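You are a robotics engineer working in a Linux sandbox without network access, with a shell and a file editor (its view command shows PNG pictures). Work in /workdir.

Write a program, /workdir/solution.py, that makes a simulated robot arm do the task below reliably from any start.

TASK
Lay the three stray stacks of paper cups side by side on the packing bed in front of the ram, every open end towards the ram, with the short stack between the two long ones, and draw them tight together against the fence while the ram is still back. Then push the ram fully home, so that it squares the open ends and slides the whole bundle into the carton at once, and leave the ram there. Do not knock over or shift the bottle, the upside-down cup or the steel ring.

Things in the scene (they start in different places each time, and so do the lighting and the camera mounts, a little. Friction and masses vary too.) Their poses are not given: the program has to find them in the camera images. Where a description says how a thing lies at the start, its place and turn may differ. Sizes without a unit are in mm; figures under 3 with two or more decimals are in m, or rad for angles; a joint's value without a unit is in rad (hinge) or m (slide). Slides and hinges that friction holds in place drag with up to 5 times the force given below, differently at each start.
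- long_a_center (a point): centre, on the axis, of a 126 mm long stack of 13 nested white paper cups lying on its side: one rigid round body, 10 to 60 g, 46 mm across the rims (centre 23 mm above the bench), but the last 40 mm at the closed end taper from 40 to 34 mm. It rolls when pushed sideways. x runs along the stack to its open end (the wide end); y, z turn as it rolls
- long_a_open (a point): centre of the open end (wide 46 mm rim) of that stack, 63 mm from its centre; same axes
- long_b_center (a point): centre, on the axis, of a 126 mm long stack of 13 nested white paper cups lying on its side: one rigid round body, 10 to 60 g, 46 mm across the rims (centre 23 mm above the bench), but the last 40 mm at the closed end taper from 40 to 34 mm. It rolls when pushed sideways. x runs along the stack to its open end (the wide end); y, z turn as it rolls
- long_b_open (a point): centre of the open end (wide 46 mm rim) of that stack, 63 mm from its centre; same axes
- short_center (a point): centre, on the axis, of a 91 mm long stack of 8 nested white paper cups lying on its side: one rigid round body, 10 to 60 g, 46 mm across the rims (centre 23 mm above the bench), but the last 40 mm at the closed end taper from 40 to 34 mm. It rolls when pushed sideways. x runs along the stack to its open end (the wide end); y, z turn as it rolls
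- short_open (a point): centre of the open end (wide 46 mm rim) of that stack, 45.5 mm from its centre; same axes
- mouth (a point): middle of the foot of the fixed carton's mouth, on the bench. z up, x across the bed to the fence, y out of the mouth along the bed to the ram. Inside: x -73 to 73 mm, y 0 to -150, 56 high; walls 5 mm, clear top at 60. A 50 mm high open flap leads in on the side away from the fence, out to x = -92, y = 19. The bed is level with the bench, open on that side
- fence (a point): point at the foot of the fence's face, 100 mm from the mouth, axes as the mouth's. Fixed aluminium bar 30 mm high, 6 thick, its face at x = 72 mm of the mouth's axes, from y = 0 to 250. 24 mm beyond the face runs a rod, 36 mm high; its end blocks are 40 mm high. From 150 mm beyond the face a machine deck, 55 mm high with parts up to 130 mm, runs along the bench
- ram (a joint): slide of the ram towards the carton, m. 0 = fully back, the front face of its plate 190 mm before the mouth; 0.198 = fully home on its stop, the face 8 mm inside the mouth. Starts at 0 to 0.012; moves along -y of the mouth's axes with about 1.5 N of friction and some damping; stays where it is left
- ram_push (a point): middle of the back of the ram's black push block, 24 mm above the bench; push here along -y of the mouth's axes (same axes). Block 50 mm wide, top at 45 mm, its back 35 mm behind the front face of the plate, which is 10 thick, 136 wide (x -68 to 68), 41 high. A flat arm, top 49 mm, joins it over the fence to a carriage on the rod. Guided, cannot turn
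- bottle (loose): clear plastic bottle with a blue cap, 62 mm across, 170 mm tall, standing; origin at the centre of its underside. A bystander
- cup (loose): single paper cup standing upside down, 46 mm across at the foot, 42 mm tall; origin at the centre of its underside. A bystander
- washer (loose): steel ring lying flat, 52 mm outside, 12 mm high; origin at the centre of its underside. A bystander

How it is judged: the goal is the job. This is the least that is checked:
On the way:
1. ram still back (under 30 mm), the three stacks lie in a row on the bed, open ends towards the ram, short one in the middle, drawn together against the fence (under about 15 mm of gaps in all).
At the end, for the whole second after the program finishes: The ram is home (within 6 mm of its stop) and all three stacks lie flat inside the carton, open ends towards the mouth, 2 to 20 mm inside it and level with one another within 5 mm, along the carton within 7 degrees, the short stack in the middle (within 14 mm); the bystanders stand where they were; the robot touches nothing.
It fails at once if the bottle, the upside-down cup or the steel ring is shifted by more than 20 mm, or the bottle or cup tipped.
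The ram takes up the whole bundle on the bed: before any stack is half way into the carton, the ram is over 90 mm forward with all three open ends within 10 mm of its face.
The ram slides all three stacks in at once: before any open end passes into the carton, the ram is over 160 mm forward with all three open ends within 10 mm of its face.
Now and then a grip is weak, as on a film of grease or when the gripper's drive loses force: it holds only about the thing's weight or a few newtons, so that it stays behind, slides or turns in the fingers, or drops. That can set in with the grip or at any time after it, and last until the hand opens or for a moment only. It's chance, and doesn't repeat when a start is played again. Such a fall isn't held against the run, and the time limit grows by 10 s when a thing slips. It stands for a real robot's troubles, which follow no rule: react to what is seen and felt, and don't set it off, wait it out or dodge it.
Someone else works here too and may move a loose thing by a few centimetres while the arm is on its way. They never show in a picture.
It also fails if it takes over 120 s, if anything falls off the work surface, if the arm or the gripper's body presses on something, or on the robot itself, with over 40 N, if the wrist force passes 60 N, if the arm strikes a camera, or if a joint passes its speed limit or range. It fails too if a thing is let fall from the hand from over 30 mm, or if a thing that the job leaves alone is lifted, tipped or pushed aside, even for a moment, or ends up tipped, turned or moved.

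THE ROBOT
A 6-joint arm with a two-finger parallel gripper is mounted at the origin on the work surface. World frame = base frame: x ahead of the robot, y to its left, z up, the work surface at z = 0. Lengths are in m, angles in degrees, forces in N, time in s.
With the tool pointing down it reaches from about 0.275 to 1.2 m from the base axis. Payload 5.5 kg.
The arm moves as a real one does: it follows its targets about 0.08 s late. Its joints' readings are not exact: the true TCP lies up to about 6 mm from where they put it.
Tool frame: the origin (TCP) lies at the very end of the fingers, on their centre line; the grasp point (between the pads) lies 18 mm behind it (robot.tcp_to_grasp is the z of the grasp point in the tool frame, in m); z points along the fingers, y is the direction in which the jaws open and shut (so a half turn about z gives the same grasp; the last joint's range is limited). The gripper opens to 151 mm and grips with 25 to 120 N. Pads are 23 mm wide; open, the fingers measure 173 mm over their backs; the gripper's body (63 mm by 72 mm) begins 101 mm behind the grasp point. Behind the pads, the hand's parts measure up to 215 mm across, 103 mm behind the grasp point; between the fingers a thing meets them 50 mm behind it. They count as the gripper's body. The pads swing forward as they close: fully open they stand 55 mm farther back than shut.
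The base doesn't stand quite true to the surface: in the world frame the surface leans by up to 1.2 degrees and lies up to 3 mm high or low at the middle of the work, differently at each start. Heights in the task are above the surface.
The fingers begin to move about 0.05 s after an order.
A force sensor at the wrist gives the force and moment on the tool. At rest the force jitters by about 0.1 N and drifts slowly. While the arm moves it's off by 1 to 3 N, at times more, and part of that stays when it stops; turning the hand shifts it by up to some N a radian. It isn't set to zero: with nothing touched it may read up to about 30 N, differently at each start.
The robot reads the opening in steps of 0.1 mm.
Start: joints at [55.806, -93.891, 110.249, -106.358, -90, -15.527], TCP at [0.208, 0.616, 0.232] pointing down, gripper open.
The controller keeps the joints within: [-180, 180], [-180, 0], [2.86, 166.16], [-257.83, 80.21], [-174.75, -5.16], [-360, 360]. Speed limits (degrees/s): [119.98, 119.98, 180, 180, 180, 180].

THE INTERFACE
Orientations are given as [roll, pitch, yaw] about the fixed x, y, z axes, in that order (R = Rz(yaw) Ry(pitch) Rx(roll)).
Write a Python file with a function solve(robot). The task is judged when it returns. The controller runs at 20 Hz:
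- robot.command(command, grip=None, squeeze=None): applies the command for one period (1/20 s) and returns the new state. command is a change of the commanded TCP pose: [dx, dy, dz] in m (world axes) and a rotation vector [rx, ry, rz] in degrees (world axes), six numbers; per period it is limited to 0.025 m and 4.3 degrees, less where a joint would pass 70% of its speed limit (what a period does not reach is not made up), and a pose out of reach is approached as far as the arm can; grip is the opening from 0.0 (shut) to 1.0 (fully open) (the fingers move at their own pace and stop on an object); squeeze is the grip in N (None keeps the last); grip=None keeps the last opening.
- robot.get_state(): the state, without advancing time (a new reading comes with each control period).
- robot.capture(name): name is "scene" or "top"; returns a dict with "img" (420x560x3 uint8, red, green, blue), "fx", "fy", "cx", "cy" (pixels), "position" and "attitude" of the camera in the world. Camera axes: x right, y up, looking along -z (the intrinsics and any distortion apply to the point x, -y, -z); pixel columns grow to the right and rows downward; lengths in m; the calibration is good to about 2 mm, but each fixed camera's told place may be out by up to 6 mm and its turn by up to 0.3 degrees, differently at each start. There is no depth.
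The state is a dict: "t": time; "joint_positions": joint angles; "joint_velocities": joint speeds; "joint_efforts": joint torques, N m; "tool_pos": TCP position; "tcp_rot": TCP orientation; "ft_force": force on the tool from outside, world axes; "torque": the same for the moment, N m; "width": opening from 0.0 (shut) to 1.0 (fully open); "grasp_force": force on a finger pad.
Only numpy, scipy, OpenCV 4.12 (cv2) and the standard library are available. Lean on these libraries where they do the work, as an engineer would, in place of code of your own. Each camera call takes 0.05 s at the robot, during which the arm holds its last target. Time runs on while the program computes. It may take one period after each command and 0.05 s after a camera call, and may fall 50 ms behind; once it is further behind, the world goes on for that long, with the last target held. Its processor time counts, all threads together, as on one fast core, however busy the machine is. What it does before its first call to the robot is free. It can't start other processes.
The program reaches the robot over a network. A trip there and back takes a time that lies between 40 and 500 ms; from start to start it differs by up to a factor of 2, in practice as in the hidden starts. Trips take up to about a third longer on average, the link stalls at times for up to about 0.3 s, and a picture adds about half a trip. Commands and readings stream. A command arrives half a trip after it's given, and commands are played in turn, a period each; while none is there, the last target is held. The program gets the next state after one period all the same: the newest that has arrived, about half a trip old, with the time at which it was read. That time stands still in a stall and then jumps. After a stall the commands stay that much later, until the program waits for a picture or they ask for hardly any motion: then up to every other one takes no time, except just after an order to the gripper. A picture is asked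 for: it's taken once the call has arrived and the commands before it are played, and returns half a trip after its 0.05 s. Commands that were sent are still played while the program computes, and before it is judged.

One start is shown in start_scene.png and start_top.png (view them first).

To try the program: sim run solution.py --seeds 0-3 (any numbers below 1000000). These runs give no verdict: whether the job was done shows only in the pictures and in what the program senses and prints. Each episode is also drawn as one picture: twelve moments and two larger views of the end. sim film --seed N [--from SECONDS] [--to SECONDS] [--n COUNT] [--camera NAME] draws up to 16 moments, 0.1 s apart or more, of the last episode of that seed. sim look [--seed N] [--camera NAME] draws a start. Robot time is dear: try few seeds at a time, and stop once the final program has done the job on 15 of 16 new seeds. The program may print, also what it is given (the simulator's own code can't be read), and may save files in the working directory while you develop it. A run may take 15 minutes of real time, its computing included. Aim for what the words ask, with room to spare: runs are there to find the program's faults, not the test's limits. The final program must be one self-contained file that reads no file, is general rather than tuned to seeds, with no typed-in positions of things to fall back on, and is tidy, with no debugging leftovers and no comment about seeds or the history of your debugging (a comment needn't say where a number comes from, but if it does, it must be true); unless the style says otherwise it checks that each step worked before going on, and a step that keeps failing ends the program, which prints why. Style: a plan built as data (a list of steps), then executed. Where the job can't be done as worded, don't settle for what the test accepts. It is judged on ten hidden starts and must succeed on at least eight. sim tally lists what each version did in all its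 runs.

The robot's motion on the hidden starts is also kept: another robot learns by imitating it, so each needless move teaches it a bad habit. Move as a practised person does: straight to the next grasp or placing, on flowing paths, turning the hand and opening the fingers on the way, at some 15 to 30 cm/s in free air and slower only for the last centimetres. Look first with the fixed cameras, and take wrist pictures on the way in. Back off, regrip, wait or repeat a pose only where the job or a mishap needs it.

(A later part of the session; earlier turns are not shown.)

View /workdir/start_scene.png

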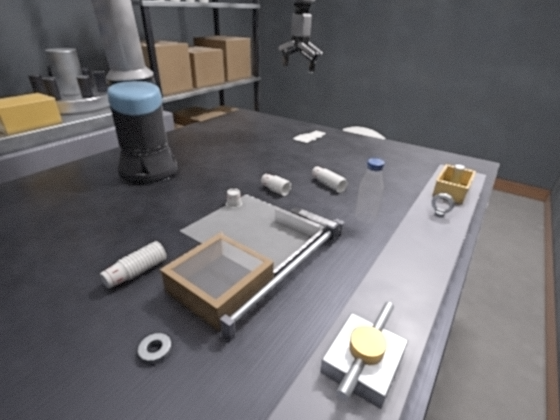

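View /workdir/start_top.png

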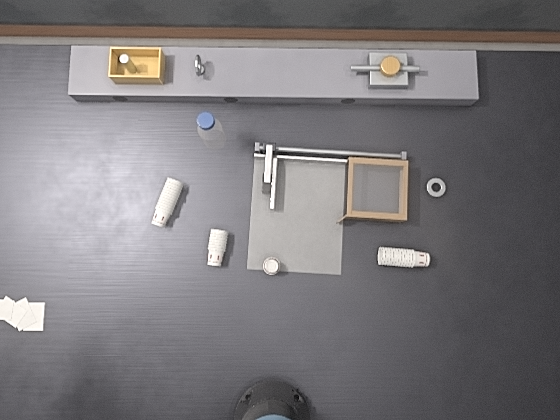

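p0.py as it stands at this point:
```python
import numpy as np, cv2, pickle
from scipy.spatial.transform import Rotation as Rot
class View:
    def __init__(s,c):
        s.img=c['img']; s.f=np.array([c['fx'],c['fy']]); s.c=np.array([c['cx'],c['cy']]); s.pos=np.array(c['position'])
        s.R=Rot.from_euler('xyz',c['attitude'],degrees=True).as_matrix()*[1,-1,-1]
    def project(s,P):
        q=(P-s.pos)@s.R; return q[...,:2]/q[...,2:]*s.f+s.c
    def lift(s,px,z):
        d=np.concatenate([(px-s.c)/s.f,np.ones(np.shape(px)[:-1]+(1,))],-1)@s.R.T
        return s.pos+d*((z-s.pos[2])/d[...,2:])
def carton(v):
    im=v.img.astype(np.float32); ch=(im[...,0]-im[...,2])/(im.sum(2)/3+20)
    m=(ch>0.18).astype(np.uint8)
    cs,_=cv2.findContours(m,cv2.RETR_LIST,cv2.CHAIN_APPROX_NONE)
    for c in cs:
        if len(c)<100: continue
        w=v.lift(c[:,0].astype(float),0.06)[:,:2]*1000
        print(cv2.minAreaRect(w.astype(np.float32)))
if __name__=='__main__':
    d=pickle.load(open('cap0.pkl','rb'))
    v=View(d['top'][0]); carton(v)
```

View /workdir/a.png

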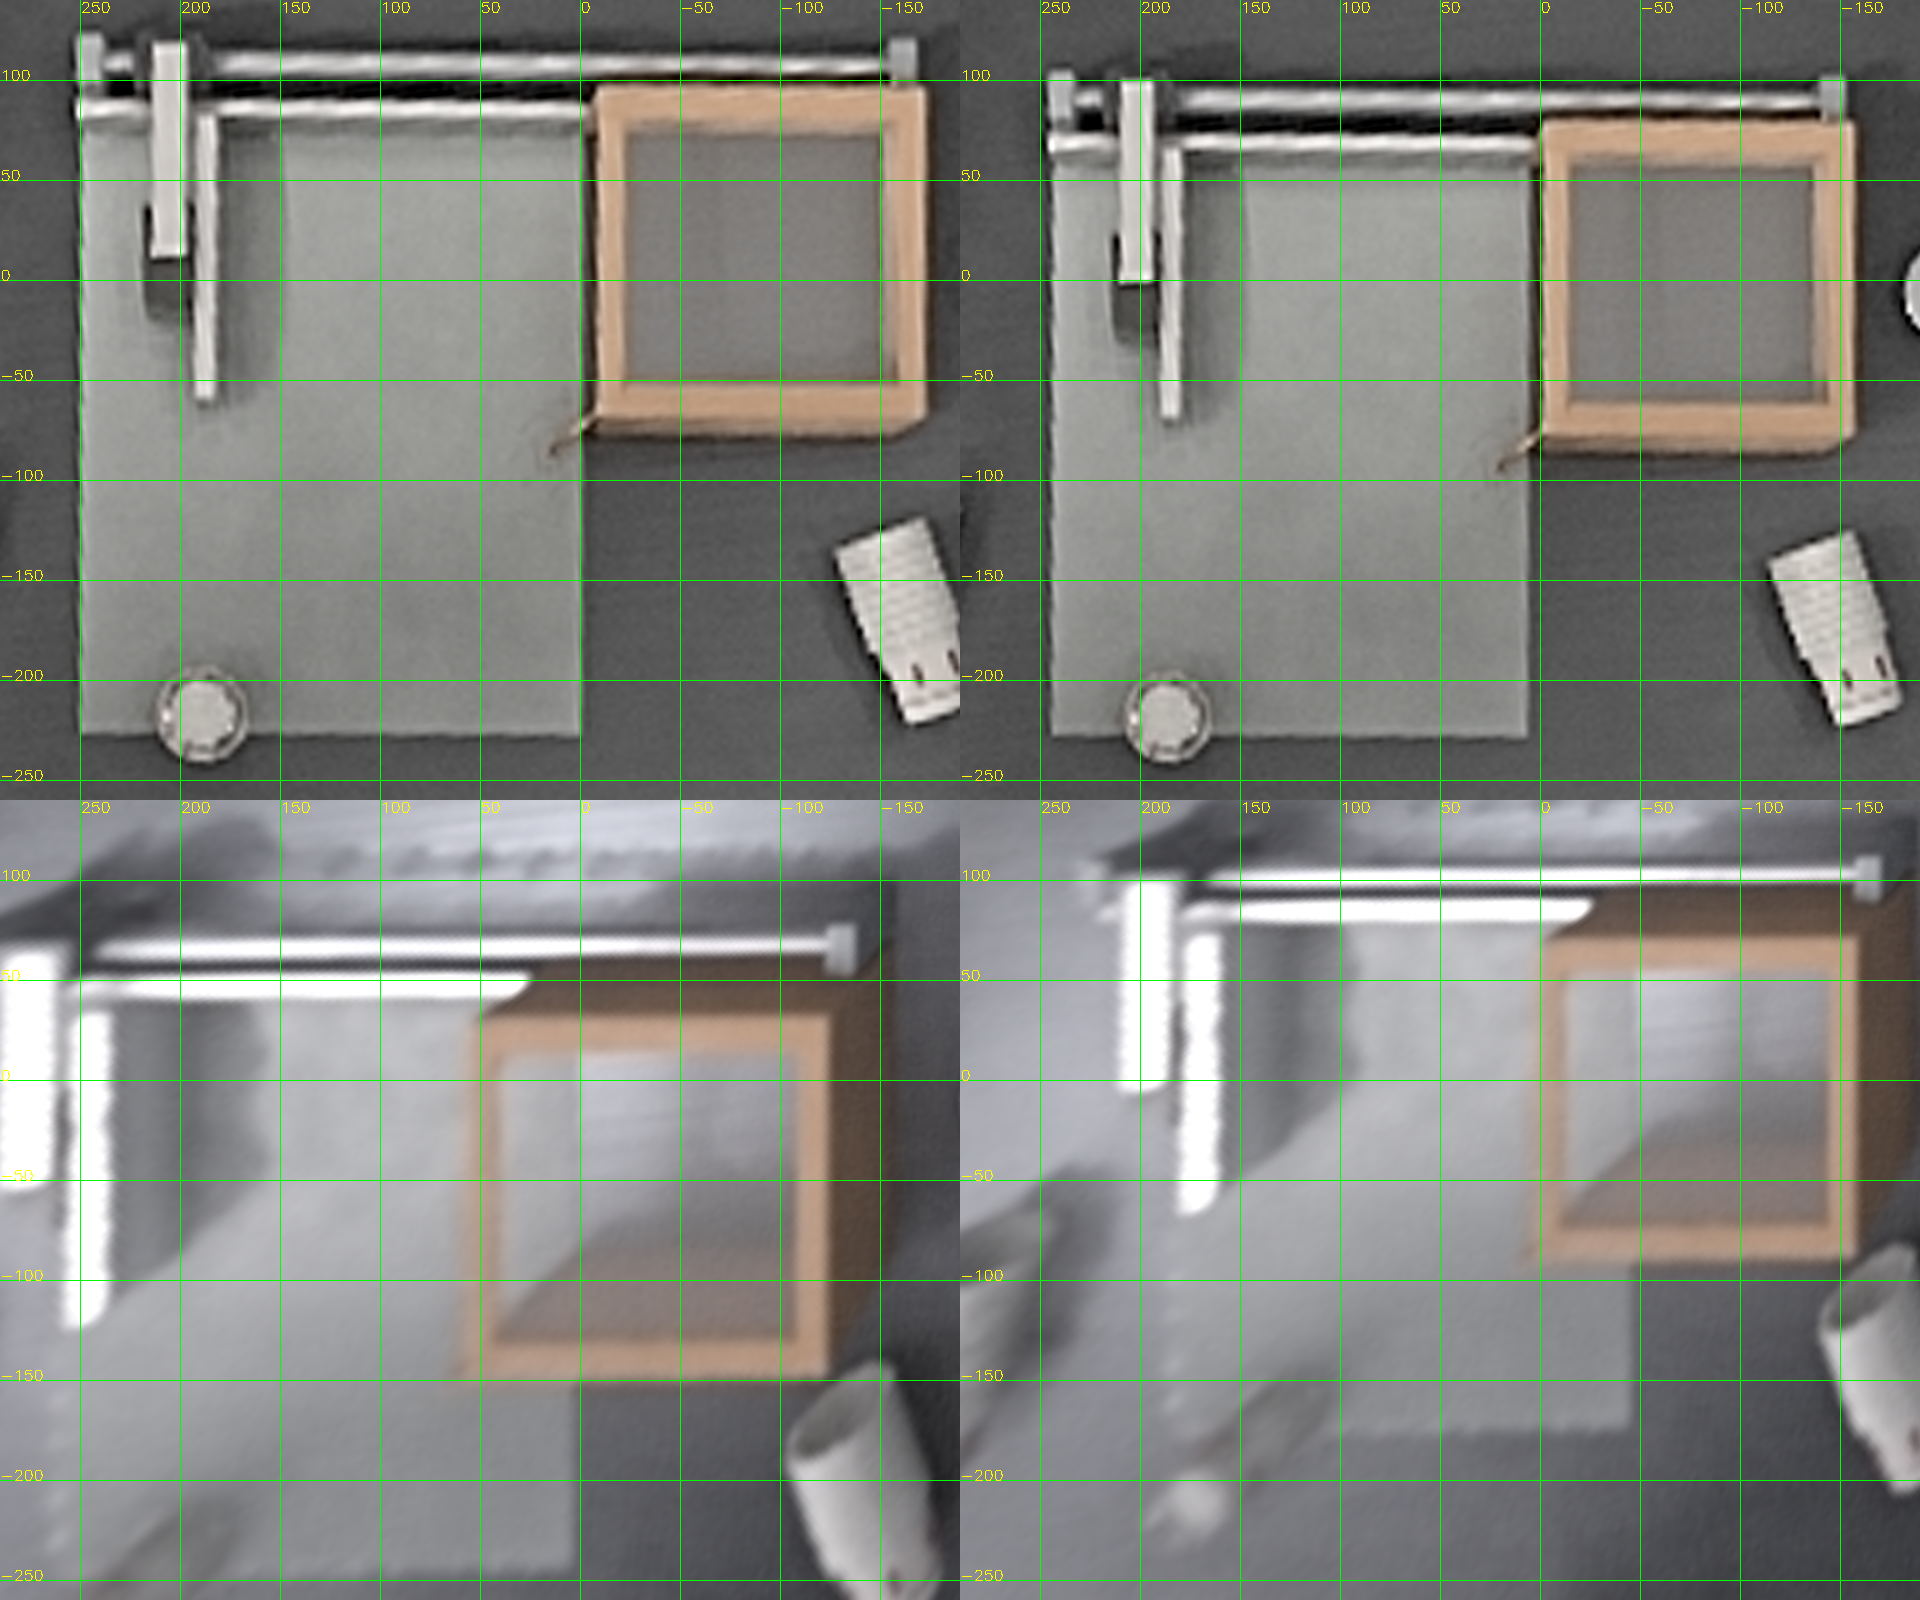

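```bash
cd /workdir; python3 -c "
from p0 import *
d=pickle.load(open('cap0.pkl','rb')); v=View(d['top'][0])
for a in ((57,487),(225,345),(412,515),(325,715),(1203,630),(1248,788)):
    print(v.lift((np.array(a)+.5)/4.5-.5+[130,100],.023))
"
cat > e1.py <<'E'
import numpy as np, pickle
from scipy.spatial.transform import Rotation as Rot
def solve(robot):
    s=robot.get_state(); P=np.array(s['tool_pos']); Y=[s['tcp_rot'][2]]; log=[]; pics=[]; tag=['']
    def step(p,y,**k):
        s=robot.command(list(p-P)+[0,0,y-Y[0]],**k); P[:]=p; Y[0]=y; log.append((tag[0],p.copy(),y,s)); return s
    def go(p,y=None,v=.22,**k):
        p=np.array(p,float); y=Y[0] if y is None else y; p0=P.copy(); y0=Y[0]
        n=int(max(np.linalg.norm(p-p0)/v,abs(y-y0)/50,.3)*20)+1
        for i in range(1,n+1):
            u=.5-.5*np.cos(np.pi*i/n); step(p0+(p-p0)*u,y0+(y-y0)*u,**k)
    def wait(n,**k):
        for i in range(n): s=step(P.copy(),Y[0],**k)
        return s
    def snap(n):
        pics.append((n,robot.capture('top'),robot.capture('scene'),robot.get_state()))
    def touch(n,thr=6):
        tag[0]=n; f0=wait(8)['ft_force']
        for i in range(120):
            s=step(P-[0,0,.0005],Y[0])
            if s['ft_force'][2]-f0[2]>thr: break
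        print(n,'cmd',P,'seen',s['tool_pos'],s['ft_force']-f0,s['width']*151)
        s=wait(6); print('   settled',s['tool_pos'],s['ft_force']-f0); tag[0]=''
    go([.36,.33,.10],90,grip=0); go([.36,.33,.018]); touch('left'); snap('left'); go([.36,.33,.018])
    wait(20,grip=46/151); go([.36,.33,.012]); touch('left46'); go([.36,.33,.018])
    wait(20,grip=90/151); go([.36,.33,.002]); touch('left90'); snap('left90'); go([.36,.33,.1])
    go([.58,-.07,.1],84,grip=0); go([.58,-.07,.018]); touch('bed'); snap('bed'); go([.58,-.07,.1])
    go([.36,-.26,.1],84); go([.36,-.26,.018]); touch('right'); snap('right'); go([.36,-.26,.1])
    pickle.dump((log,pics),open('/workdir/e1.pkl','wb'))
E
sim run e1.py --seeds 0
```

```text
[0.55688835 0.35472743 0.023     ]
[0.64124383 0.25852734 0.023     ]
[0.53851892 0.14593701 0.023     ]
[0.42287003 0.19430157 0.023     ]
[ 0.46766045 -0.31185237  0.023     ]
[ 0.37757731 -0.33295321  0.023     ]
seed 0: stopped at 3.58 s: the force at the wrist passed 60 N (3.58 s)
  peaks (forces smoothed over 0.04 s; joint_speed as a share of its limit): {'wrist_N': 61.6, 'joint_speed': 0.29}
  printed:
    left cmd [0.36   0.33   0.0065] seen [0.36005004 0.33000612 0.00946354] [-3.76414044 -3.47144447 14.57506672] 0.0
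seed 0 drawn, picture: /workdir/pics/film_2_0.png
1 run
```

View /workdir/pics/film_2_0.png

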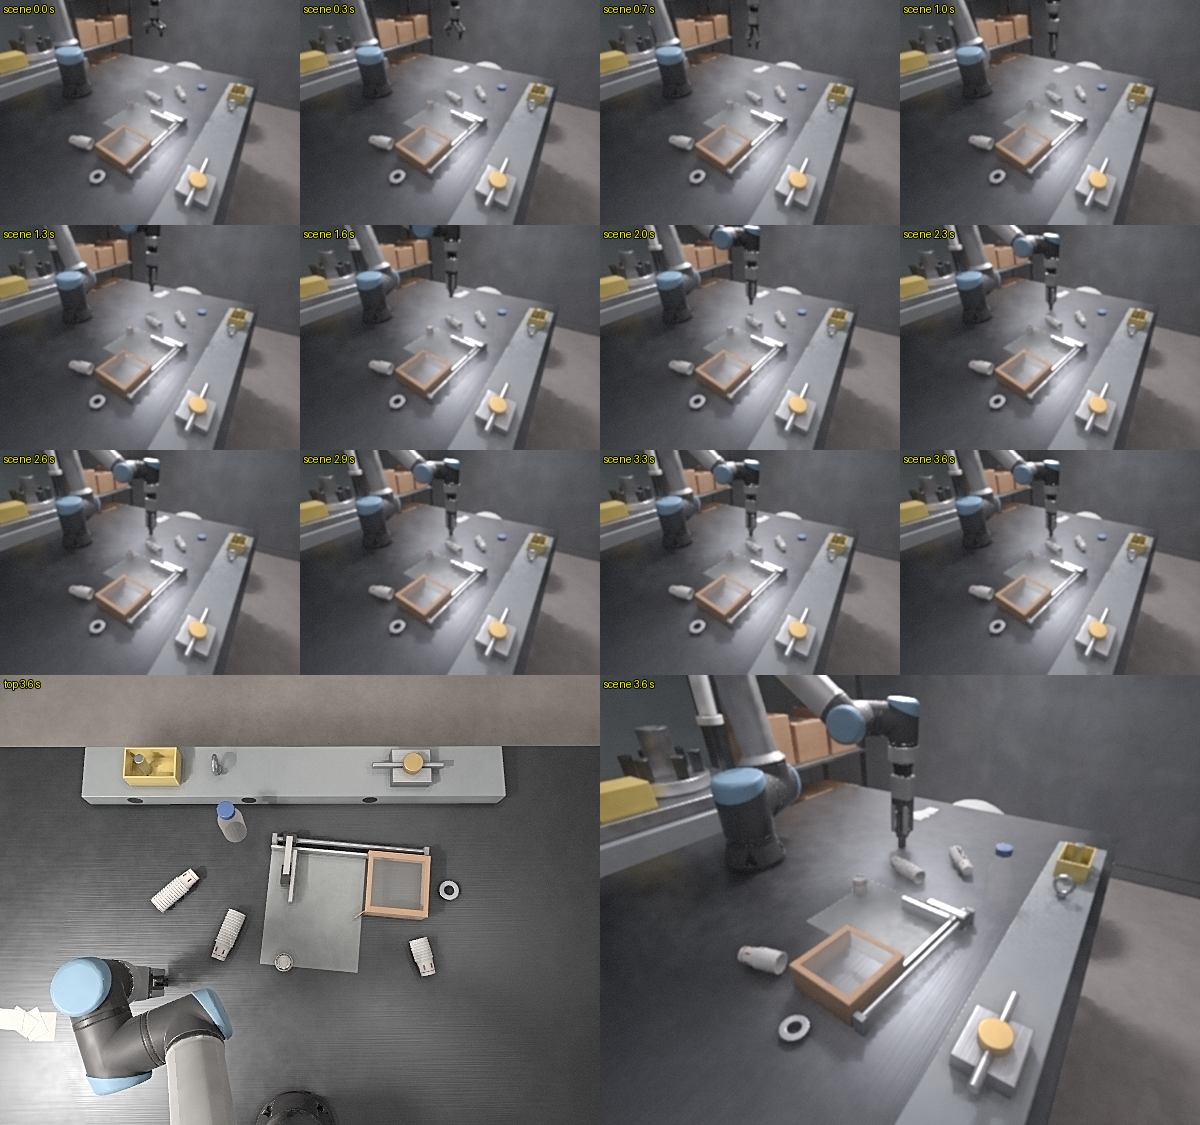

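```bash
cd /workdir; cat > e1.py <<'E'
import numpy as np, pickle
def solve(robot):
    s=robot.get_state(); P=np.array(s['tool_pos']); Y=[s['tcp_rot'][2]]; log=[]; pics=[]; tag=['']
    def step(p,y,**k):
        s=robot.command(list(p-P)+[0,0,y-Y[0]],**k); P[:]=p; Y[0]=y; log.append((tag[0],p.copy(),y,s)); return s
    def go(p,y=None,v=.22,**k):
        p=np.array(p,float); y=Y[0] if y is None else y; p0=P.copy(); y0=Y[0]
        n=int(max(np.linalg.norm(p-p0)/v,abs(y-y0)/50,.3)*20)+1
        for i in range(1,n+1):
            u=.5-.5*np.cos(np.pi*i/n); step(p0+(p-p0)*u,y0+(y-y0)*u,**k)
    def wait(n,**k):
        for i in range(n): s=step(P.copy(),Y[0],**k)
        return s
    def snap(n):
        pics.append((n,robot.capture('top'),robot.capture('scene'),robot.get_state()))
    def touch(n,thr=4,d=(0,0,-1),v=.00015,N=200):
        d=np.array(d); tag[0]=n; f0=wait(8)['ft_force']
        for i in range(N):
            s=step(P+d*v,Y[0])
            if -(s['ft_force']-f0)@d>thr: break
        print(n,'cmd',P,'seen',s['tool_pos'],s['ft_force']-f0,s['width']*151)
        s=wait(6); print('   settled',s['tool_pos'],s['ft_force']-f0); tag[0]=''
    try:
        go([.36,.33,.10],90,grip=0); go([.36,.33,.013]); touch('left'); snap('left'); go([.36,.33,.018])
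        wait(15,grip=46/151); go([.36,.33,.011]); touch('left46'); go([.36,.33,.018])
        wait(15,grip=90/151); go([.36,.33,.001]); touch('left90');  go([.36,.33,.1])
        go([.58,-.07,.1],84,grip=0); go([.58,-.07,.013]); touch('bed'); snap('bed'); go([.58,-.07,.1])
        go([.36,-.22,.1],84); go([.36,-.22,.010]); touch('right'); snap('right'); go([.36,-.22,.12])
        # short stack
        go([.435,-.319,.12],13.2,grip=85/151); snap('hover3'); go([.435,-.319,.04]); snap('low3'); go([.435,-.319,.008]);
        tag[0]='close'; s=wait(20,grip=0,squeeze=40); print(s); tag[0]='lift'; go([.435,-.319,.10]); snap('lift3'); tag[0]='carry'
        go([.615,-.06,.10],84.4); snap('over'); go([.615,-.06,.018]); touch('place'); snap('placed'); tag[0]='open'; wait(15,grip=58/151); go([.615,-.06,.1]); snap('up')
        go([.56,-.055,.1],grip=0); go([.56,-.055,.018]); go([.605,-.06,.018],v=.05); touch('fence',d=(.995,-.097,0),v=.0003); snap('fence'); go([.58,-.06,.018]);go([.58,-.06,.1])
        go([.49,.17,.12],60,grip=85/151); snap('hover2'); go([.49,.17,.06]); snap('low2');go([.49,.17,.12]); go([.595,.31,.12],130); snap('hover1')
    finally:
        pickle.dump((log,pics),open('/workdir/e1.pkl','wb'))
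E
sim run e1.py --seeds 0
```

```text
seed 0: stopped at 26.23 s: the force at the wrist passed 60 N (26.23 s)
  peaks (forces smoothed over 0.04 s; joint_speed as a share of its limit): {'wrist_N': 60.91, 'joint_speed': 0.34}
  printed:
    left cmd [0.36   0.33   0.0085] seen [0.36011406 0.33003632 0.00952763] [-4.22944394 -2.97570184 10.54624312] 0.0
       settled [0.36034202 0.33005714 0.00938041] [-19.33635998 -11.18526291  43.06233638]
    left46 cmd [0.36  0.33  0.005] seen [0.36012264 0.33003607 0.00603073] [-3.74321341 -2.38794777  9.01986713] 45.95286472148541
       settled [0.36042108 0.33007327 0.00583285] [-17.74157955  -9.95417345  38.96119952]
    left90 cmd [ 0.36     0.33    -0.00545] seen [ 0.36001864  0.33001075 -0.00451873] [-1.37599252 -0.83801499  4.01200187] 89.96616047745358
       settled [ 0.36034858  0.3300517  -0.00478582] [-16.86490816  -7.94783423  32.34298566]
    bed cmd [ 0.58    -0.07     0.00415] seen [ 0.58006639 -0.07001051  0.00532171] [-2.95245191  1.22818274  7.69981296] 0.0
       settled [ 0.58026735 -0.07006982  0.00512529] [-17.88194858   6.38210387  38.68834384]
    right cmd [ 0.36   -0.22    0.0019] seen [ 0.36000096 -0.22000136  0.00325861] [-0.17033432  1.06358076  8.54049893] 0.0
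seed 0 drawn, picture: /workdir/pics/film_3_0.png
1 run
```

```bash
cd /workdir; ls -la e1.pkl; cp e1.pkl e1a.pkl; python3 - <<'E'
s=open('e1.py').read()
a=s.index("        go([.36,.33,.10],90,grip=0)"); b=s.index("        # short")
s=s[:a]+"        go([.36,.33,.12],90,grip=85/151); go([.595,.31,.12],60); snap('hover1'); go([.49,.17,.12],60); snap('hover2'); go([.49,.17,.06]); snap('low2');go([.49,.17,.12])\n"+s[b:]
s=s.replace("go([.435,-.319,.008]);","go([.435,-.319,.011]);").replace("squeeze=40","squeeze=25").replace("go([.615,-.06,.018]); touch('place')","go([.615,-.06,.016]); touch('place',v=.0001,thr=2)")
a=s.index("        go([.49,.17,.12],60,grip=85/151); snap('hover2')"); b=s.index("    finally")
s=s[:a]+"""        go([.64,.10,.1]); snap('ram0'); go([.64,.10,.024]); snap('ram1'); tag[0]='ram'; go([.6237,-.065,.024],v=.08); go([.616,-.135,.024],v=.05);touch('home',d=(-.097,-.995,0),v=.0003,thr=8); snap('home'); go([.62,-.12,.024]); go([.62,-.12,.1])
"""+s[b:]
s=s.replace("go([.64,.10,.1]); snap('ram0'); go([.64,.10,.024]); snap('ram1'); tag[0]='ram'; go([.6237,-.065,.024],v=.08); go([.616,-.135,.024],v=.05);","go([.633,.07,.1]); snap('ram0'); go([.633,.07,.024]); snap('ram1'); tag[0]='ram'; go([.6135,-.125,.024],v=.08);").replace("go([.62,-.12,.024]); go([.62,-.12,.1])","go([.614,-.12,.024]); go([.614,-.12,.1])")
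open('e1.py','w').write(s)
E
sim run e1.py --seeds 0
```

```text
-rw-r--r-- 1 agent agent 3108209 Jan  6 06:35 e1.pkl
seed 0: ran (42.13 s)
  peaks (forces smoothed over 0.04 s; joint_speed as a share of its limit): {'wrist_N': 31.26, 'joint_speed': 0.35}
  printed:
    {'t': 11.6333, 'joint_positions': array([ -55.07116405,  -93.1435405 ,  135.15548687, -132.03636584,
            -90.00127202,  -68.26900032]), 'joint_velocities': array([-0.02779644, -0.02209802, -0.02771161, -0.00954468, -0.04648263,
           -0.01060421]), 'joint_efforts': array([-5.72690750e-01, -2.99064349e+01, -3.62914236e+01, -4.45405936e+00,
            7.64553159e-02, -1.92265281e-02]), 'tool_pos': array([ 0.43511821, -0.3191753 ,  0.01120475]), 'tcp_rot': array([ 1.79976845e+02, -7.85967872e-03,  1.31978376e+01]), 'ft_force': array([ 4.84164732,  4.15885019, -6.14130648]), 'torque': array([ 0.22169897,  0.05652797, -0.05419132]), 'grasp_force': 25.03322571516037, 'width': 0.2964190981432361}
    place cmd [ 0.615  -0.06    0.0137] seen [ 0.61503292 -0.06003902  0.01433135] [-1.77245033 -0.30809878  3.24089405] 44.75928381962865
       settled [ 0.61517471 -0.06009986  0.01417085] [-7.3206173   1.37694647 14.86999342]
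    fence cmd [ 0.6375365 -0.0631719  0.018    ] seen [ 0.63454163 -0.06283044  0.01790213] [-4.63336976  0.42745067  3.31758618] -0.0
       settled [ 0.63511653 -0.06287391  0.01749968] [-19.48672635   1.44902592  14.57748388]
    home cmd [ 0.6110265 -0.1503725  0.024    ] seen [ 0.61077868 -0.14726791  0.02346622] [-0.54574677  8.39068023  4.61487209] 0.0
       settled [ 0.6107506  -0.14758495  0.02342678] [-1.23222014 23.52263172 13.15167194]
seed 0 drawn, picture: /workdir/pics/film_4_0.png
1 run
```

```bash
cd /workdir; cat > t2.py <<'E'
from p0 import *
np.set_printoptions(precision=2,suppress=True,linewidth=200)
log,pics=pickle.load(open('e1.pkl','rb'))
for tag,n in (('close',20),('place',16),('open',15),('fence',22),('home',22)):
    L=[l for l in log if l[0]==tag][-n:]; print(tag)
    for _,p,y,s in L: print('%.2f'%s['t'],p*1e3,s['tool_pos']*1e3,s['ft_force'],'%.1f %.1f'%(s['width']*151,s['grasp_force']))
for tag in('lift','carry','ram'):
    L=[l for l in log if l[0]==tag][:60:3]; print(tag)
    for _,p,y,s in L: print('%.2f'%s['t'],p*1e3,s['tool_pos']*1e3,s['ft_force'],'%.1f %.1f'%(s['width']*151,s['grasp_force']))
T=[];S=[]
for n,t,sc,s in pics:
    for c,O in((t,T),(sc,S)):
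        v=View(c); px=v.project(s['tool_pos']); x,y=np.round(px).astype(int)
        im=cv2.copyMakeBorder(v.img,100,100,100,100,0)[y+100-60:y+100+60,x+100-60:x+100+60,::-1]
        im=cv2.resize(im,None,fx=3.3,fy=3.3,interpolation=cv2.INTER_CUBIC); q=(px-[x-60,y-60]+.5)*3.3
        cv2.circle(im,(int(q[0]),int(q[1])),2,(0,0,255),-1); cv2.putText(im,n,(5,15),0,.6,(0,255,255)); O.append(im)
for O,f in((T,'a'),(S,'b')):
    while len(O)%5: O.append(O[0]*0)
    cv2.imwrite(f+'.png',np.vstack([np.hstack(O[i:i+5]) for i in range(0,len(O),5)]))
E
python3 t2.py
```

View /workdir/a.png

View /workdir/b.png

```text
close
10.66 [ 435. -319.   11.] [ 435.3  -319.37   34.23] [ 6.19  2.85 -7.7 ] 85.0 0.0
10.73 [ 435. -319.   11.] [ 435.23 -319.29   25.8 ] [ 5.98  3.04 -9.35] 85.0 0.0
10.78 [ 435. -319.   11.] [ 435.08 -319.12   19.76] [  4.56   2.92 -10.47] 85.0 0.0
10.83 [ 435. -319.   11.] [ 434.9  -318.85   14.81] [  5.15   3.3  -11.74] 85.0 0.0
10.87 [ 435. -319.   11.] [ 434.79 -318.71   12.69] [  4.88   3.36 -11.04] 85.0 0.0
10.93 [ 435. -319.   11.] [ 434.73 -318.62   10.91] [  5.54   3.55 -10.73] 80.0 0.0
10.98 [ 435. -319.   11.] [ 434.83 -318.77   10.8 ] [  5.68   3.63 -10.08] 72.1 0.0
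11.03 [ 435. -319.   11.] [ 434.92 -318.86   10.86] [ 5.61  3.6  -9.83] 65.3 0.0
11.08 [ 435. -319.   11.] [ 434.98 -318.96   10.97] [  5.54   3.58 -10.01] 55.9 0.0
11.13 [ 435. -319.   11.] [ 434.98 -318.99   10.99] [ 5.56  3.64 -9.87] 48.0 0.0
11.18 [ 435. -319.   11.] [ 435.14 -319.19   11.21] [ 4.61  4.64 -5.87] 44.8 25.0
11.22 [ 435. -319.   11.] [ 435.12 -319.17   11.21] [ 4.78  4.32 -6.17] 44.8 25.0
11.27 [ 435. -319.   11.] [ 435.12 -319.16   11.2 ] [ 4.89  4.27 -6.17] 44.8 25.0
11.32 [ 435. -319.   11.] [ 435.11 -319.16   11.19] [ 4.85  4.23 -6.23] 44.8 25.0
11.38 [ 435. -319.   11.] [ 435.11 -319.19   11.2 ] [ 4.83  4.17 -6.27] 44.8 25.0
11.43 [ 435. -319.   11.] [ 435.13 -319.17   11.2 ] [ 4.93  4.18 -6.24] 44.8 25.0
11.48 [ 435. -319.   11.] [ 435.11 -319.16   11.19] [ 4.89  4.25 -6.26] 44.8 25.0
11.53 [ 435. -319.   11.] [ 435.13 -319.17   11.21] [ 4.84  4.19 -6.13] 44.8 25.0
11.57 [ 435. -319.   11.] [ 435.13 -319.17   11.2 ] [ 4.87  4.19 -6.2 ] 44.8 25.0
11.63 [ 435. -319.   11.] [ 435.12 -319.18   11.2 ] [ 4.84  4.16 -6.14] 44.8 25.0
place
16.40 [615.  -60.   14.6] [614.96 -59.98  15.22] [ 1.92  5.85 -9.84] 44.8 25.7
16.48 [615.  -60.   14.5] [614.98 -59.99  15.07] [ 2.27  5.93 -9.95] 44.8 25.7
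16.53 [615.  -60.   14.4] [614.99 -59.97  14.97] [ 2.1   6.01 -9.81] 44.8 25.7
16.56 [615.  -60.   14.3] [614.98 -59.98  14.92] [ 2.14  5.92 -9.91] 44.8 25.7
16.64 [615.  -60.   14.2] [614.97 -59.97  14.74] [ 2.16  6.08 -9.83] 44.8 25.7
16.69 [615.  -60.   14.1] [614.98 -59.99  14.62] [ 1.96  6.16 -9.93] 44.8 25.7
16.74 [615. -60.  14.] [614.96 -59.96  14.49] [ 2.13  6.01 -9.79] 44.8 25.7
16.78 [615.  -60.   13.9] [614.96 -59.98  14.41] [ 1.66  5.7  -8.83] 44.8 25.8
16.82 [615.  -60.   13.8] [614.98 -60.02  14.38] [ 1.4   5.66 -8.08] 44.8 25.8
16.88 [615.  -60.   13.7] [615.03 -60.04  14.33] [ 0.94  5.68 -6.43] 44.8 26.0
16.93 [615.  -60.   13.7] [615.08 -60.06  14.29] [ 0.59  5.85 -4.58] 44.8 26.2
16.99 [615.  -60.   13.7] [615.12 -60.09  14.23] [-1.26  6.3  -1.3 ] 44.8 26.4
17.05 [615.  -60.   13.7] [615.15 -60.08  14.21] [-2.24  6.61  0.58] 44.8 26.6
17.08 [615.  -60.   13.7] [615.15 -60.1   14.2 ] [-2.86  6.87  2.07] 44.8 26.7
17.14 [615.  -60.   13.7] [615.17 -60.1   14.18] [-4.25  7.42  4.83] 44.8 27.0
17.19 [615.  -60.   13.7] [615.17 -60.1   14.17] [-4.6   7.36  5.2 ] 44.8 27.0
open
20.73 [567.26 -55.81  18.  ] [559.16 -54.67  21.43] [  1.17   5.97 -13.81] 0.0 0.0
20.77 [570.19 -56.13  18.  ] [559.13 -54.62  18.46] [  1.27   5.76 -11.87] -0.0 0.0
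20.84 [573.46 -56.5   18.  ] [560.08 -54.77  17.49] [ 1.67  5.81 -9.75] -0.0 0.0
20.88 [576.98 -56.89  18.  ] [560.95 -54.94  17.57] [ 2.06  5.66 -9.61] -0.0 0.0
20.95 [580.64 -57.29  18.  ] [563.65 -55.31  17.82] [ 1.39  5.69 -9.46] 0.0 0.0
21.00 [584.36 -57.71  18.  ] [565.99 -55.61  17.94] [ 1.35  5.73 -9.49] -0.0 0.0
21.04 [588.02 -58.11  18.  ] [568.22 -55.88  17.97] [ 1.29  5.77 -9.66] -0.0 0.0
21.09 [591.54 -58.5   18.  ] [571.28 -56.22  18.01] [ 2.44  5.8  -9.66] 0.0 0.0
21.15 [594.81 -58.87  18.  ] [575.19 -56.65  17.98] [ 2.33  6.14 -9.35] 0.0 0.0
21.20 [597.74 -59.19  18.  ] [578.77 -57.06  17.98] [ 2.19  5.65 -8.96] 0.0 0.0
21.24 [600.26 -59.47  18.  ] [581.83 -57.43  18.  ] [ 2.03  6.09 -8.96] -0.0 0.3
21.30 [602.29 -59.7   18.  ] [586.12 -57.9   18.01] [ 1.83  6.63 -9.9 ] -0.0 0.0
21.35 [603.78 -59.86  18.  ] [589.73 -58.32  18.06] [ 2.35  5.73 -9.15] -0.0 0.0
21.39 [604.69 -59.97  18.  ] [592.58 -58.63  18.08] [ 2.11  6.19 -9.82] 0.0 0.0
21.43 [605. -60.  18.] [594.72 -58.88  18.07] [ 2.54  6.39 -9.73] -0.0 0.0
fence
26.54 [633.06 -62.74  18.  ] [630.27 -62.45  18.01] [ 2.09  5.94 -9.66] 0.0 0.0
26.59 [633.36 -62.76  18.  ] [630.57 -62.48  18.01] [ 1.79  5.73 -9.43] 0.0 0.0
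26.65 [633.66 -62.79  18.  ] [630.91 -62.51  17.99] [ 2.02  5.89 -9.63] -0.0 0.0
26.70 [633.95 -62.82  18.  ] [631.21 -62.52  18.01] [ 1.92  5.99 -9.73] 0.0 0.0
26.73 [634.25 -62.85  18.  ] [631.41 -62.56  18.  ] [ 1.95  5.63 -9.71] 0.0 0.0
26.77 [634.55 -62.88  18.  ] [631.65 -62.58  17.99] [ 1.94  5.71 -9.76] -0.0 0.0
26.83 [634.85 -62.91  18.  ] [632.  -62.6  18. ] [ 1.8   5.74 -9.66] -0.0 0.0
26.88 [635.15 -62.94  18.  ] [632.31 -62.65  18.01] [ 1.85  5.79 -9.66] -0.0 0.0
26.92 [635.45 -62.97  18.  ] [632.51 -62.66  18.01] [ 2.05  5.89 -9.74] 0.0 0.0
26.92 [635.75 -63.    18.  ] [632.51 -62.66  18.01] [ 2.05  5.89 -9.74] 0.0 0.0
26.92 [636.04 -63.03  18.  ] [632.51 -62.66  18.01] [ 2.05  5.89 -9.74] 0.0 0.0
26.92 [636.34 -63.06  18.  ] [632.51 -62.66  18.01] [ 2.05  5.89 -9.74] 0.0 0.0
27.12 [636.64 -63.08  18.  ] [633.72 -62.78  18.  ] [ 2.36  6.03 -9.86] -0.0 0.0
27.17 [636.94 -63.11  18.  ] [633.99 -62.8   17.98] [ 2.08  5.84 -9.63] -0.0 0.0
27.24 [637.24 -63.14  18.  ] [634.36 -62.82  17.97] [ 0.14  6.41 -8.54] -0.0 1.0
27.30 [637.54 -63.17  18.  ] [634.54 -62.83  17.9 ] [-2.39  6.5  -6.28] -0.0 2.4
27.33 [637.54 -63.17  18.  ] [634.61 -62.83  17.85] [-4.13  6.68 -5.38] -0.0 3.2
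27.39 [637.54 -63.17  18.  ] [634.71 -62.83  17.76] [-7.05  6.76 -3.08] -0.0 4.6
27.43 [637.54 -63.17  18.  ] [634.77 -62.84  17.71] [-8.59  6.83 -1.38] -0.0 5.5
27.47 [637.54 -63.17  18.  ] [634.86 -62.85  17.67] [-10.77   7.06  -1.11] 0.0 6.5
27.54 [637.54 -63.17  18.  ] [634.98 -62.83  17.52] [-13.59   6.93   1.75] 0.0 8.0
27.59 [637.54 -63.17  18.  ] [635.12 -62.87  17.5 ] [-17.24   7.52   4.98] 0.0 9.8
home
38.13 [ 611.46 -145.9    24.  ] [ 611.19 -143.17   23.48] [  1.83  11.06 -12.56] 0.0 2.6
38.19 [ 611.43 -146.19   24.  ] [ 611.17 -143.53   23.5 ] [  2.16  10.93 -12.42] 0.0 2.6
38.25 [ 611.4  -146.49   24.  ] [ 611.12 -143.88   23.5 ] [  2.04  10.84 -12.55] 0.0 2.6
38.32 [ 611.38 -146.79   24.  ] [ 611.09 -144.27   23.5 ] [  2.37  11.26 -12.59] 0.0 2.6
38.36 [ 611.35 -147.09   24.  ] [ 611.06 -144.5    23.48] [  2.28  11.02 -12.61] 0.0 2.6
38.41 [ 611.32 -147.39   24.  ] [ 611.03 -144.82   23.49] [  2.33  10.9  -12.64] 0.0 2.6
38.47 [ 611.29 -147.69   24.  ] [ 610.99 -145.16   23.48] [  2.22  11.05 -12.69] 0.0 2.6
38.50 [ 611.26 -147.98   24.  ] [ 610.97 -145.35   23.49] [  2.23  11.09 -12.78] 0.0 2.6
38.57 [ 611.23 -148.28   24.  ] [ 610.93 -145.75   23.47] [  2.23  11.33 -12.75] 0.0 2.6
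38.60 [ 611.2  -148.58   24.  ] [ 610.9  -145.96   23.47] [  2.1   11.18 -13.13] 0.0 2.6
38.67 [ 611.17 -148.88   24.  ] [ 610.86 -146.33   23.46] [  1.99  11.34 -12.69] 0.0 2.6
38.72 [ 611.14 -149.18   24.  ] [ 610.83 -146.67   23.49] [  2.03  11.29 -12.43] 0.0 2.6
38.77 [ 611.11 -149.48   24.  ] [ 610.81 -146.94   23.48] [  2.18  11.17 -12.51] 0.0 2.6
38.82 [ 611.08 -149.78   24.  ] [ 610.78 -147.13   23.48] [  2.11  14.72 -10.82] 0.0 4.3
38.87 [ 611.06 -150.07   24.  ] [ 610.8  -147.23   23.48] [ 1.86 17.41 -8.93] 0.0 5.7
38.91 [ 611.03 -150.37   24.  ] [ 610.78 -147.27   23.47] [ 1.9  19.61 -7.63] 0.0 6.8
38.97 [ 611.03 -150.37   24.  ] [ 610.79 -147.33   23.46] [ 1.84 23.09 -5.79] 0.0 8.4
39.02 [ 611.03 -150.37   24.  ] [ 610.75 -147.39   23.43] [ 1.7  25.72 -4.2 ] 0.0 9.8
39.06 [ 611.03 -150.37   24.  ] [ 610.77 -147.43   23.43] [ 1.65 28.03 -2.96] 0.0 10.9
39.12 [ 611.03 -150.37   24.  ] [ 610.77 -147.51   23.45] [ 1.48 31.33 -1.16] 0.0 12.5
39.16 [ 611.03 -150.37   24.  ] [ 610.76 -147.57   23.44] [ 1.41 33.59  0.13] 0.0 13.7
39.22 [ 611.03 -150.37   24.  ] [ 610.75 -147.58   23.43] [ 1.21 34.74  0.91] 0.0 14.2
lift
11.68 [ 435.   -319.     13.68] [ 435.12 -319.17   11.2 ] [ 4.95  4.26 -6.14] 44.8 25.0
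11.82 [ 435.   -319.     47.77] [ 435.12 -319.15   11.19] [ 4.96  4.17 -6.32] 44.8 25.0
11.98 [ 435.   -319.     89.59] [ 434.58 -318.48   15.67] [  5.86   3.56 -12.87] 44.8 25.7
carry
12.85 [ 435.53 -318.24  100.  ] [ 434.96 -318.95   99.97] [ 5.61  3.75 -9.97] 44.8 25.7
12.99 [ 443.32 -307.03  100.  ] [ 434.99 -318.96   99.98] [ 5.68  3.74 -9.89] 44.8 25.7
13.15 [ 459.66 -283.52  100.  ] [ 437.1  -316.02  100.01] [  5.31   2.4  -10.04] 44.8 25.7
13.29 [ 482.84 -250.16  100.  ] [ 446.49 -302.55   99.99] [  5.03   2.85 -10.88] 44.8 25.6
13.45 [ 510.44 -210.45  100.  ] [ 464.5  -276.72   99.98] [ 4.46  4.63 -8.24] 44.8 25.6
13.60 [ 539.56 -168.55  100.  ] [ 488.81 -241.82  100.  ] [  4.22   4.81 -11.52] 44.8 25.6
13.72 [ 567.16 -128.84  100.  ] [ 507.7  -214.58   99.97] [  2.76   5.03 -10.38] 44.8 25.6
13.90 [590.34 -95.48 100.  ] [ 542.68 -164.31  100.03] [ 2.76  4.51 -9.62] 44.8 25.6
14.05 [606.68 -71.97 100.  ] [ 569.85 -125.18  100.07] [ 3.08  7.25 -9.8 ] 44.8 25.6
14.20 [614.47 -60.76 100.  ] [592.27 -92.75 100.01] [ 3.18  7.22 -9.8 ] 44.8 25.6
15.03 [615.  -60.   87.7] [614.98 -59.97  99.98] [ 2.09  5.72 -9.98] 44.8 25.6
15.19 [615.   -60.    41.93] [615.17 -60.04  99.29] [ 2.76  5.92 -8.11] 44.8 25.6
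15.32 [615. -60.  16.] [616.1  -60.36  81.12] [ 1.24  6.14 -7.61] 44.8 25.6
ram
31.82 [632.98  69.8   24.  ] [632.99  70.04  24.  ] [ 2.17  5.91 -9.38] 0.0 0.0
31.98 [632.68  66.81  24.  ] [632.98  70.02  23.98] [ 2.15  5.91 -9.41] -0.0 0.0
32.17 [632.03  60.34  24.  ] [633.01  69.92  24.01] [ 2.06  6.   -9.28] 0.0 0.0
32.29 [631.06  50.64  24.  ] [632.87  68.66  24.  ] [ 2.39  6.25 -9.77] 0.0 0.0
32.43 [629.8   38.05  24.  ] [632.41  64.3   23.98] [ 1.98  5.83 -9.45] 0.0 0.0
32.62 [628.3   23.04  24.  ] [631.42  54.19  24.01] [ 2.15  6.01 -9.16] -0.0 0.0
32.76 [626.62   6.17  24.  ] [630.33  43.27  24.  ] [ 2.24  6.13 -8.7 ] 0.0 0.0
32.92 [624.81 -11.94  24.  ] [628.82  28.84  23.92] [  4.67  11.59 -12.61] -0.0 2.8
33.07 [622.94 -30.63  24.  ] [627.13  12.59  23.81] [  4.05  11.51 -12.09] -0.0 2.8
33.21 [621.08 -49.2   24.  ] [625.4   -4.11  23.79] [  5.08  12.52 -12.87] -0.0 2.9
33.37 [619.3  -66.97  24.  ] [623.35 -23.65  23.69] [  3.44  10.93 -12.29] -0.0 2.9
33.48 [617.67 -83.28  24.  ] [621.87 -38.14  23.66] [  3.63  12.67 -12.65] -0.0 2.9
33.65 [616.25 -97.54  24.  ] [619.78 -58.39  23.63] [  4.19  11.4  -12.51] -0.0 2.9
33.82 [ 615.08 -109.21   24.  ] [617.87 -77.2   23.59] [  4.3   11.25 -12.13] -0.0 2.9
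33.96 [ 614.21 -117.87   24.  ] [616.41 -91.42  23.56] [  2.61  11.26 -12.23] -0.0 2.8
34.09 [ 613.68 -123.2    24.  ] [ 615.25 -102.85   23.55] [  2.64  11.02 -12.09] -0.0 2.7
34.25 [ 613.5 -125.    24. ] [ 614.17 -113.56   23.52] [  2.23  10.59 -12.54] -0.0 2.7
```

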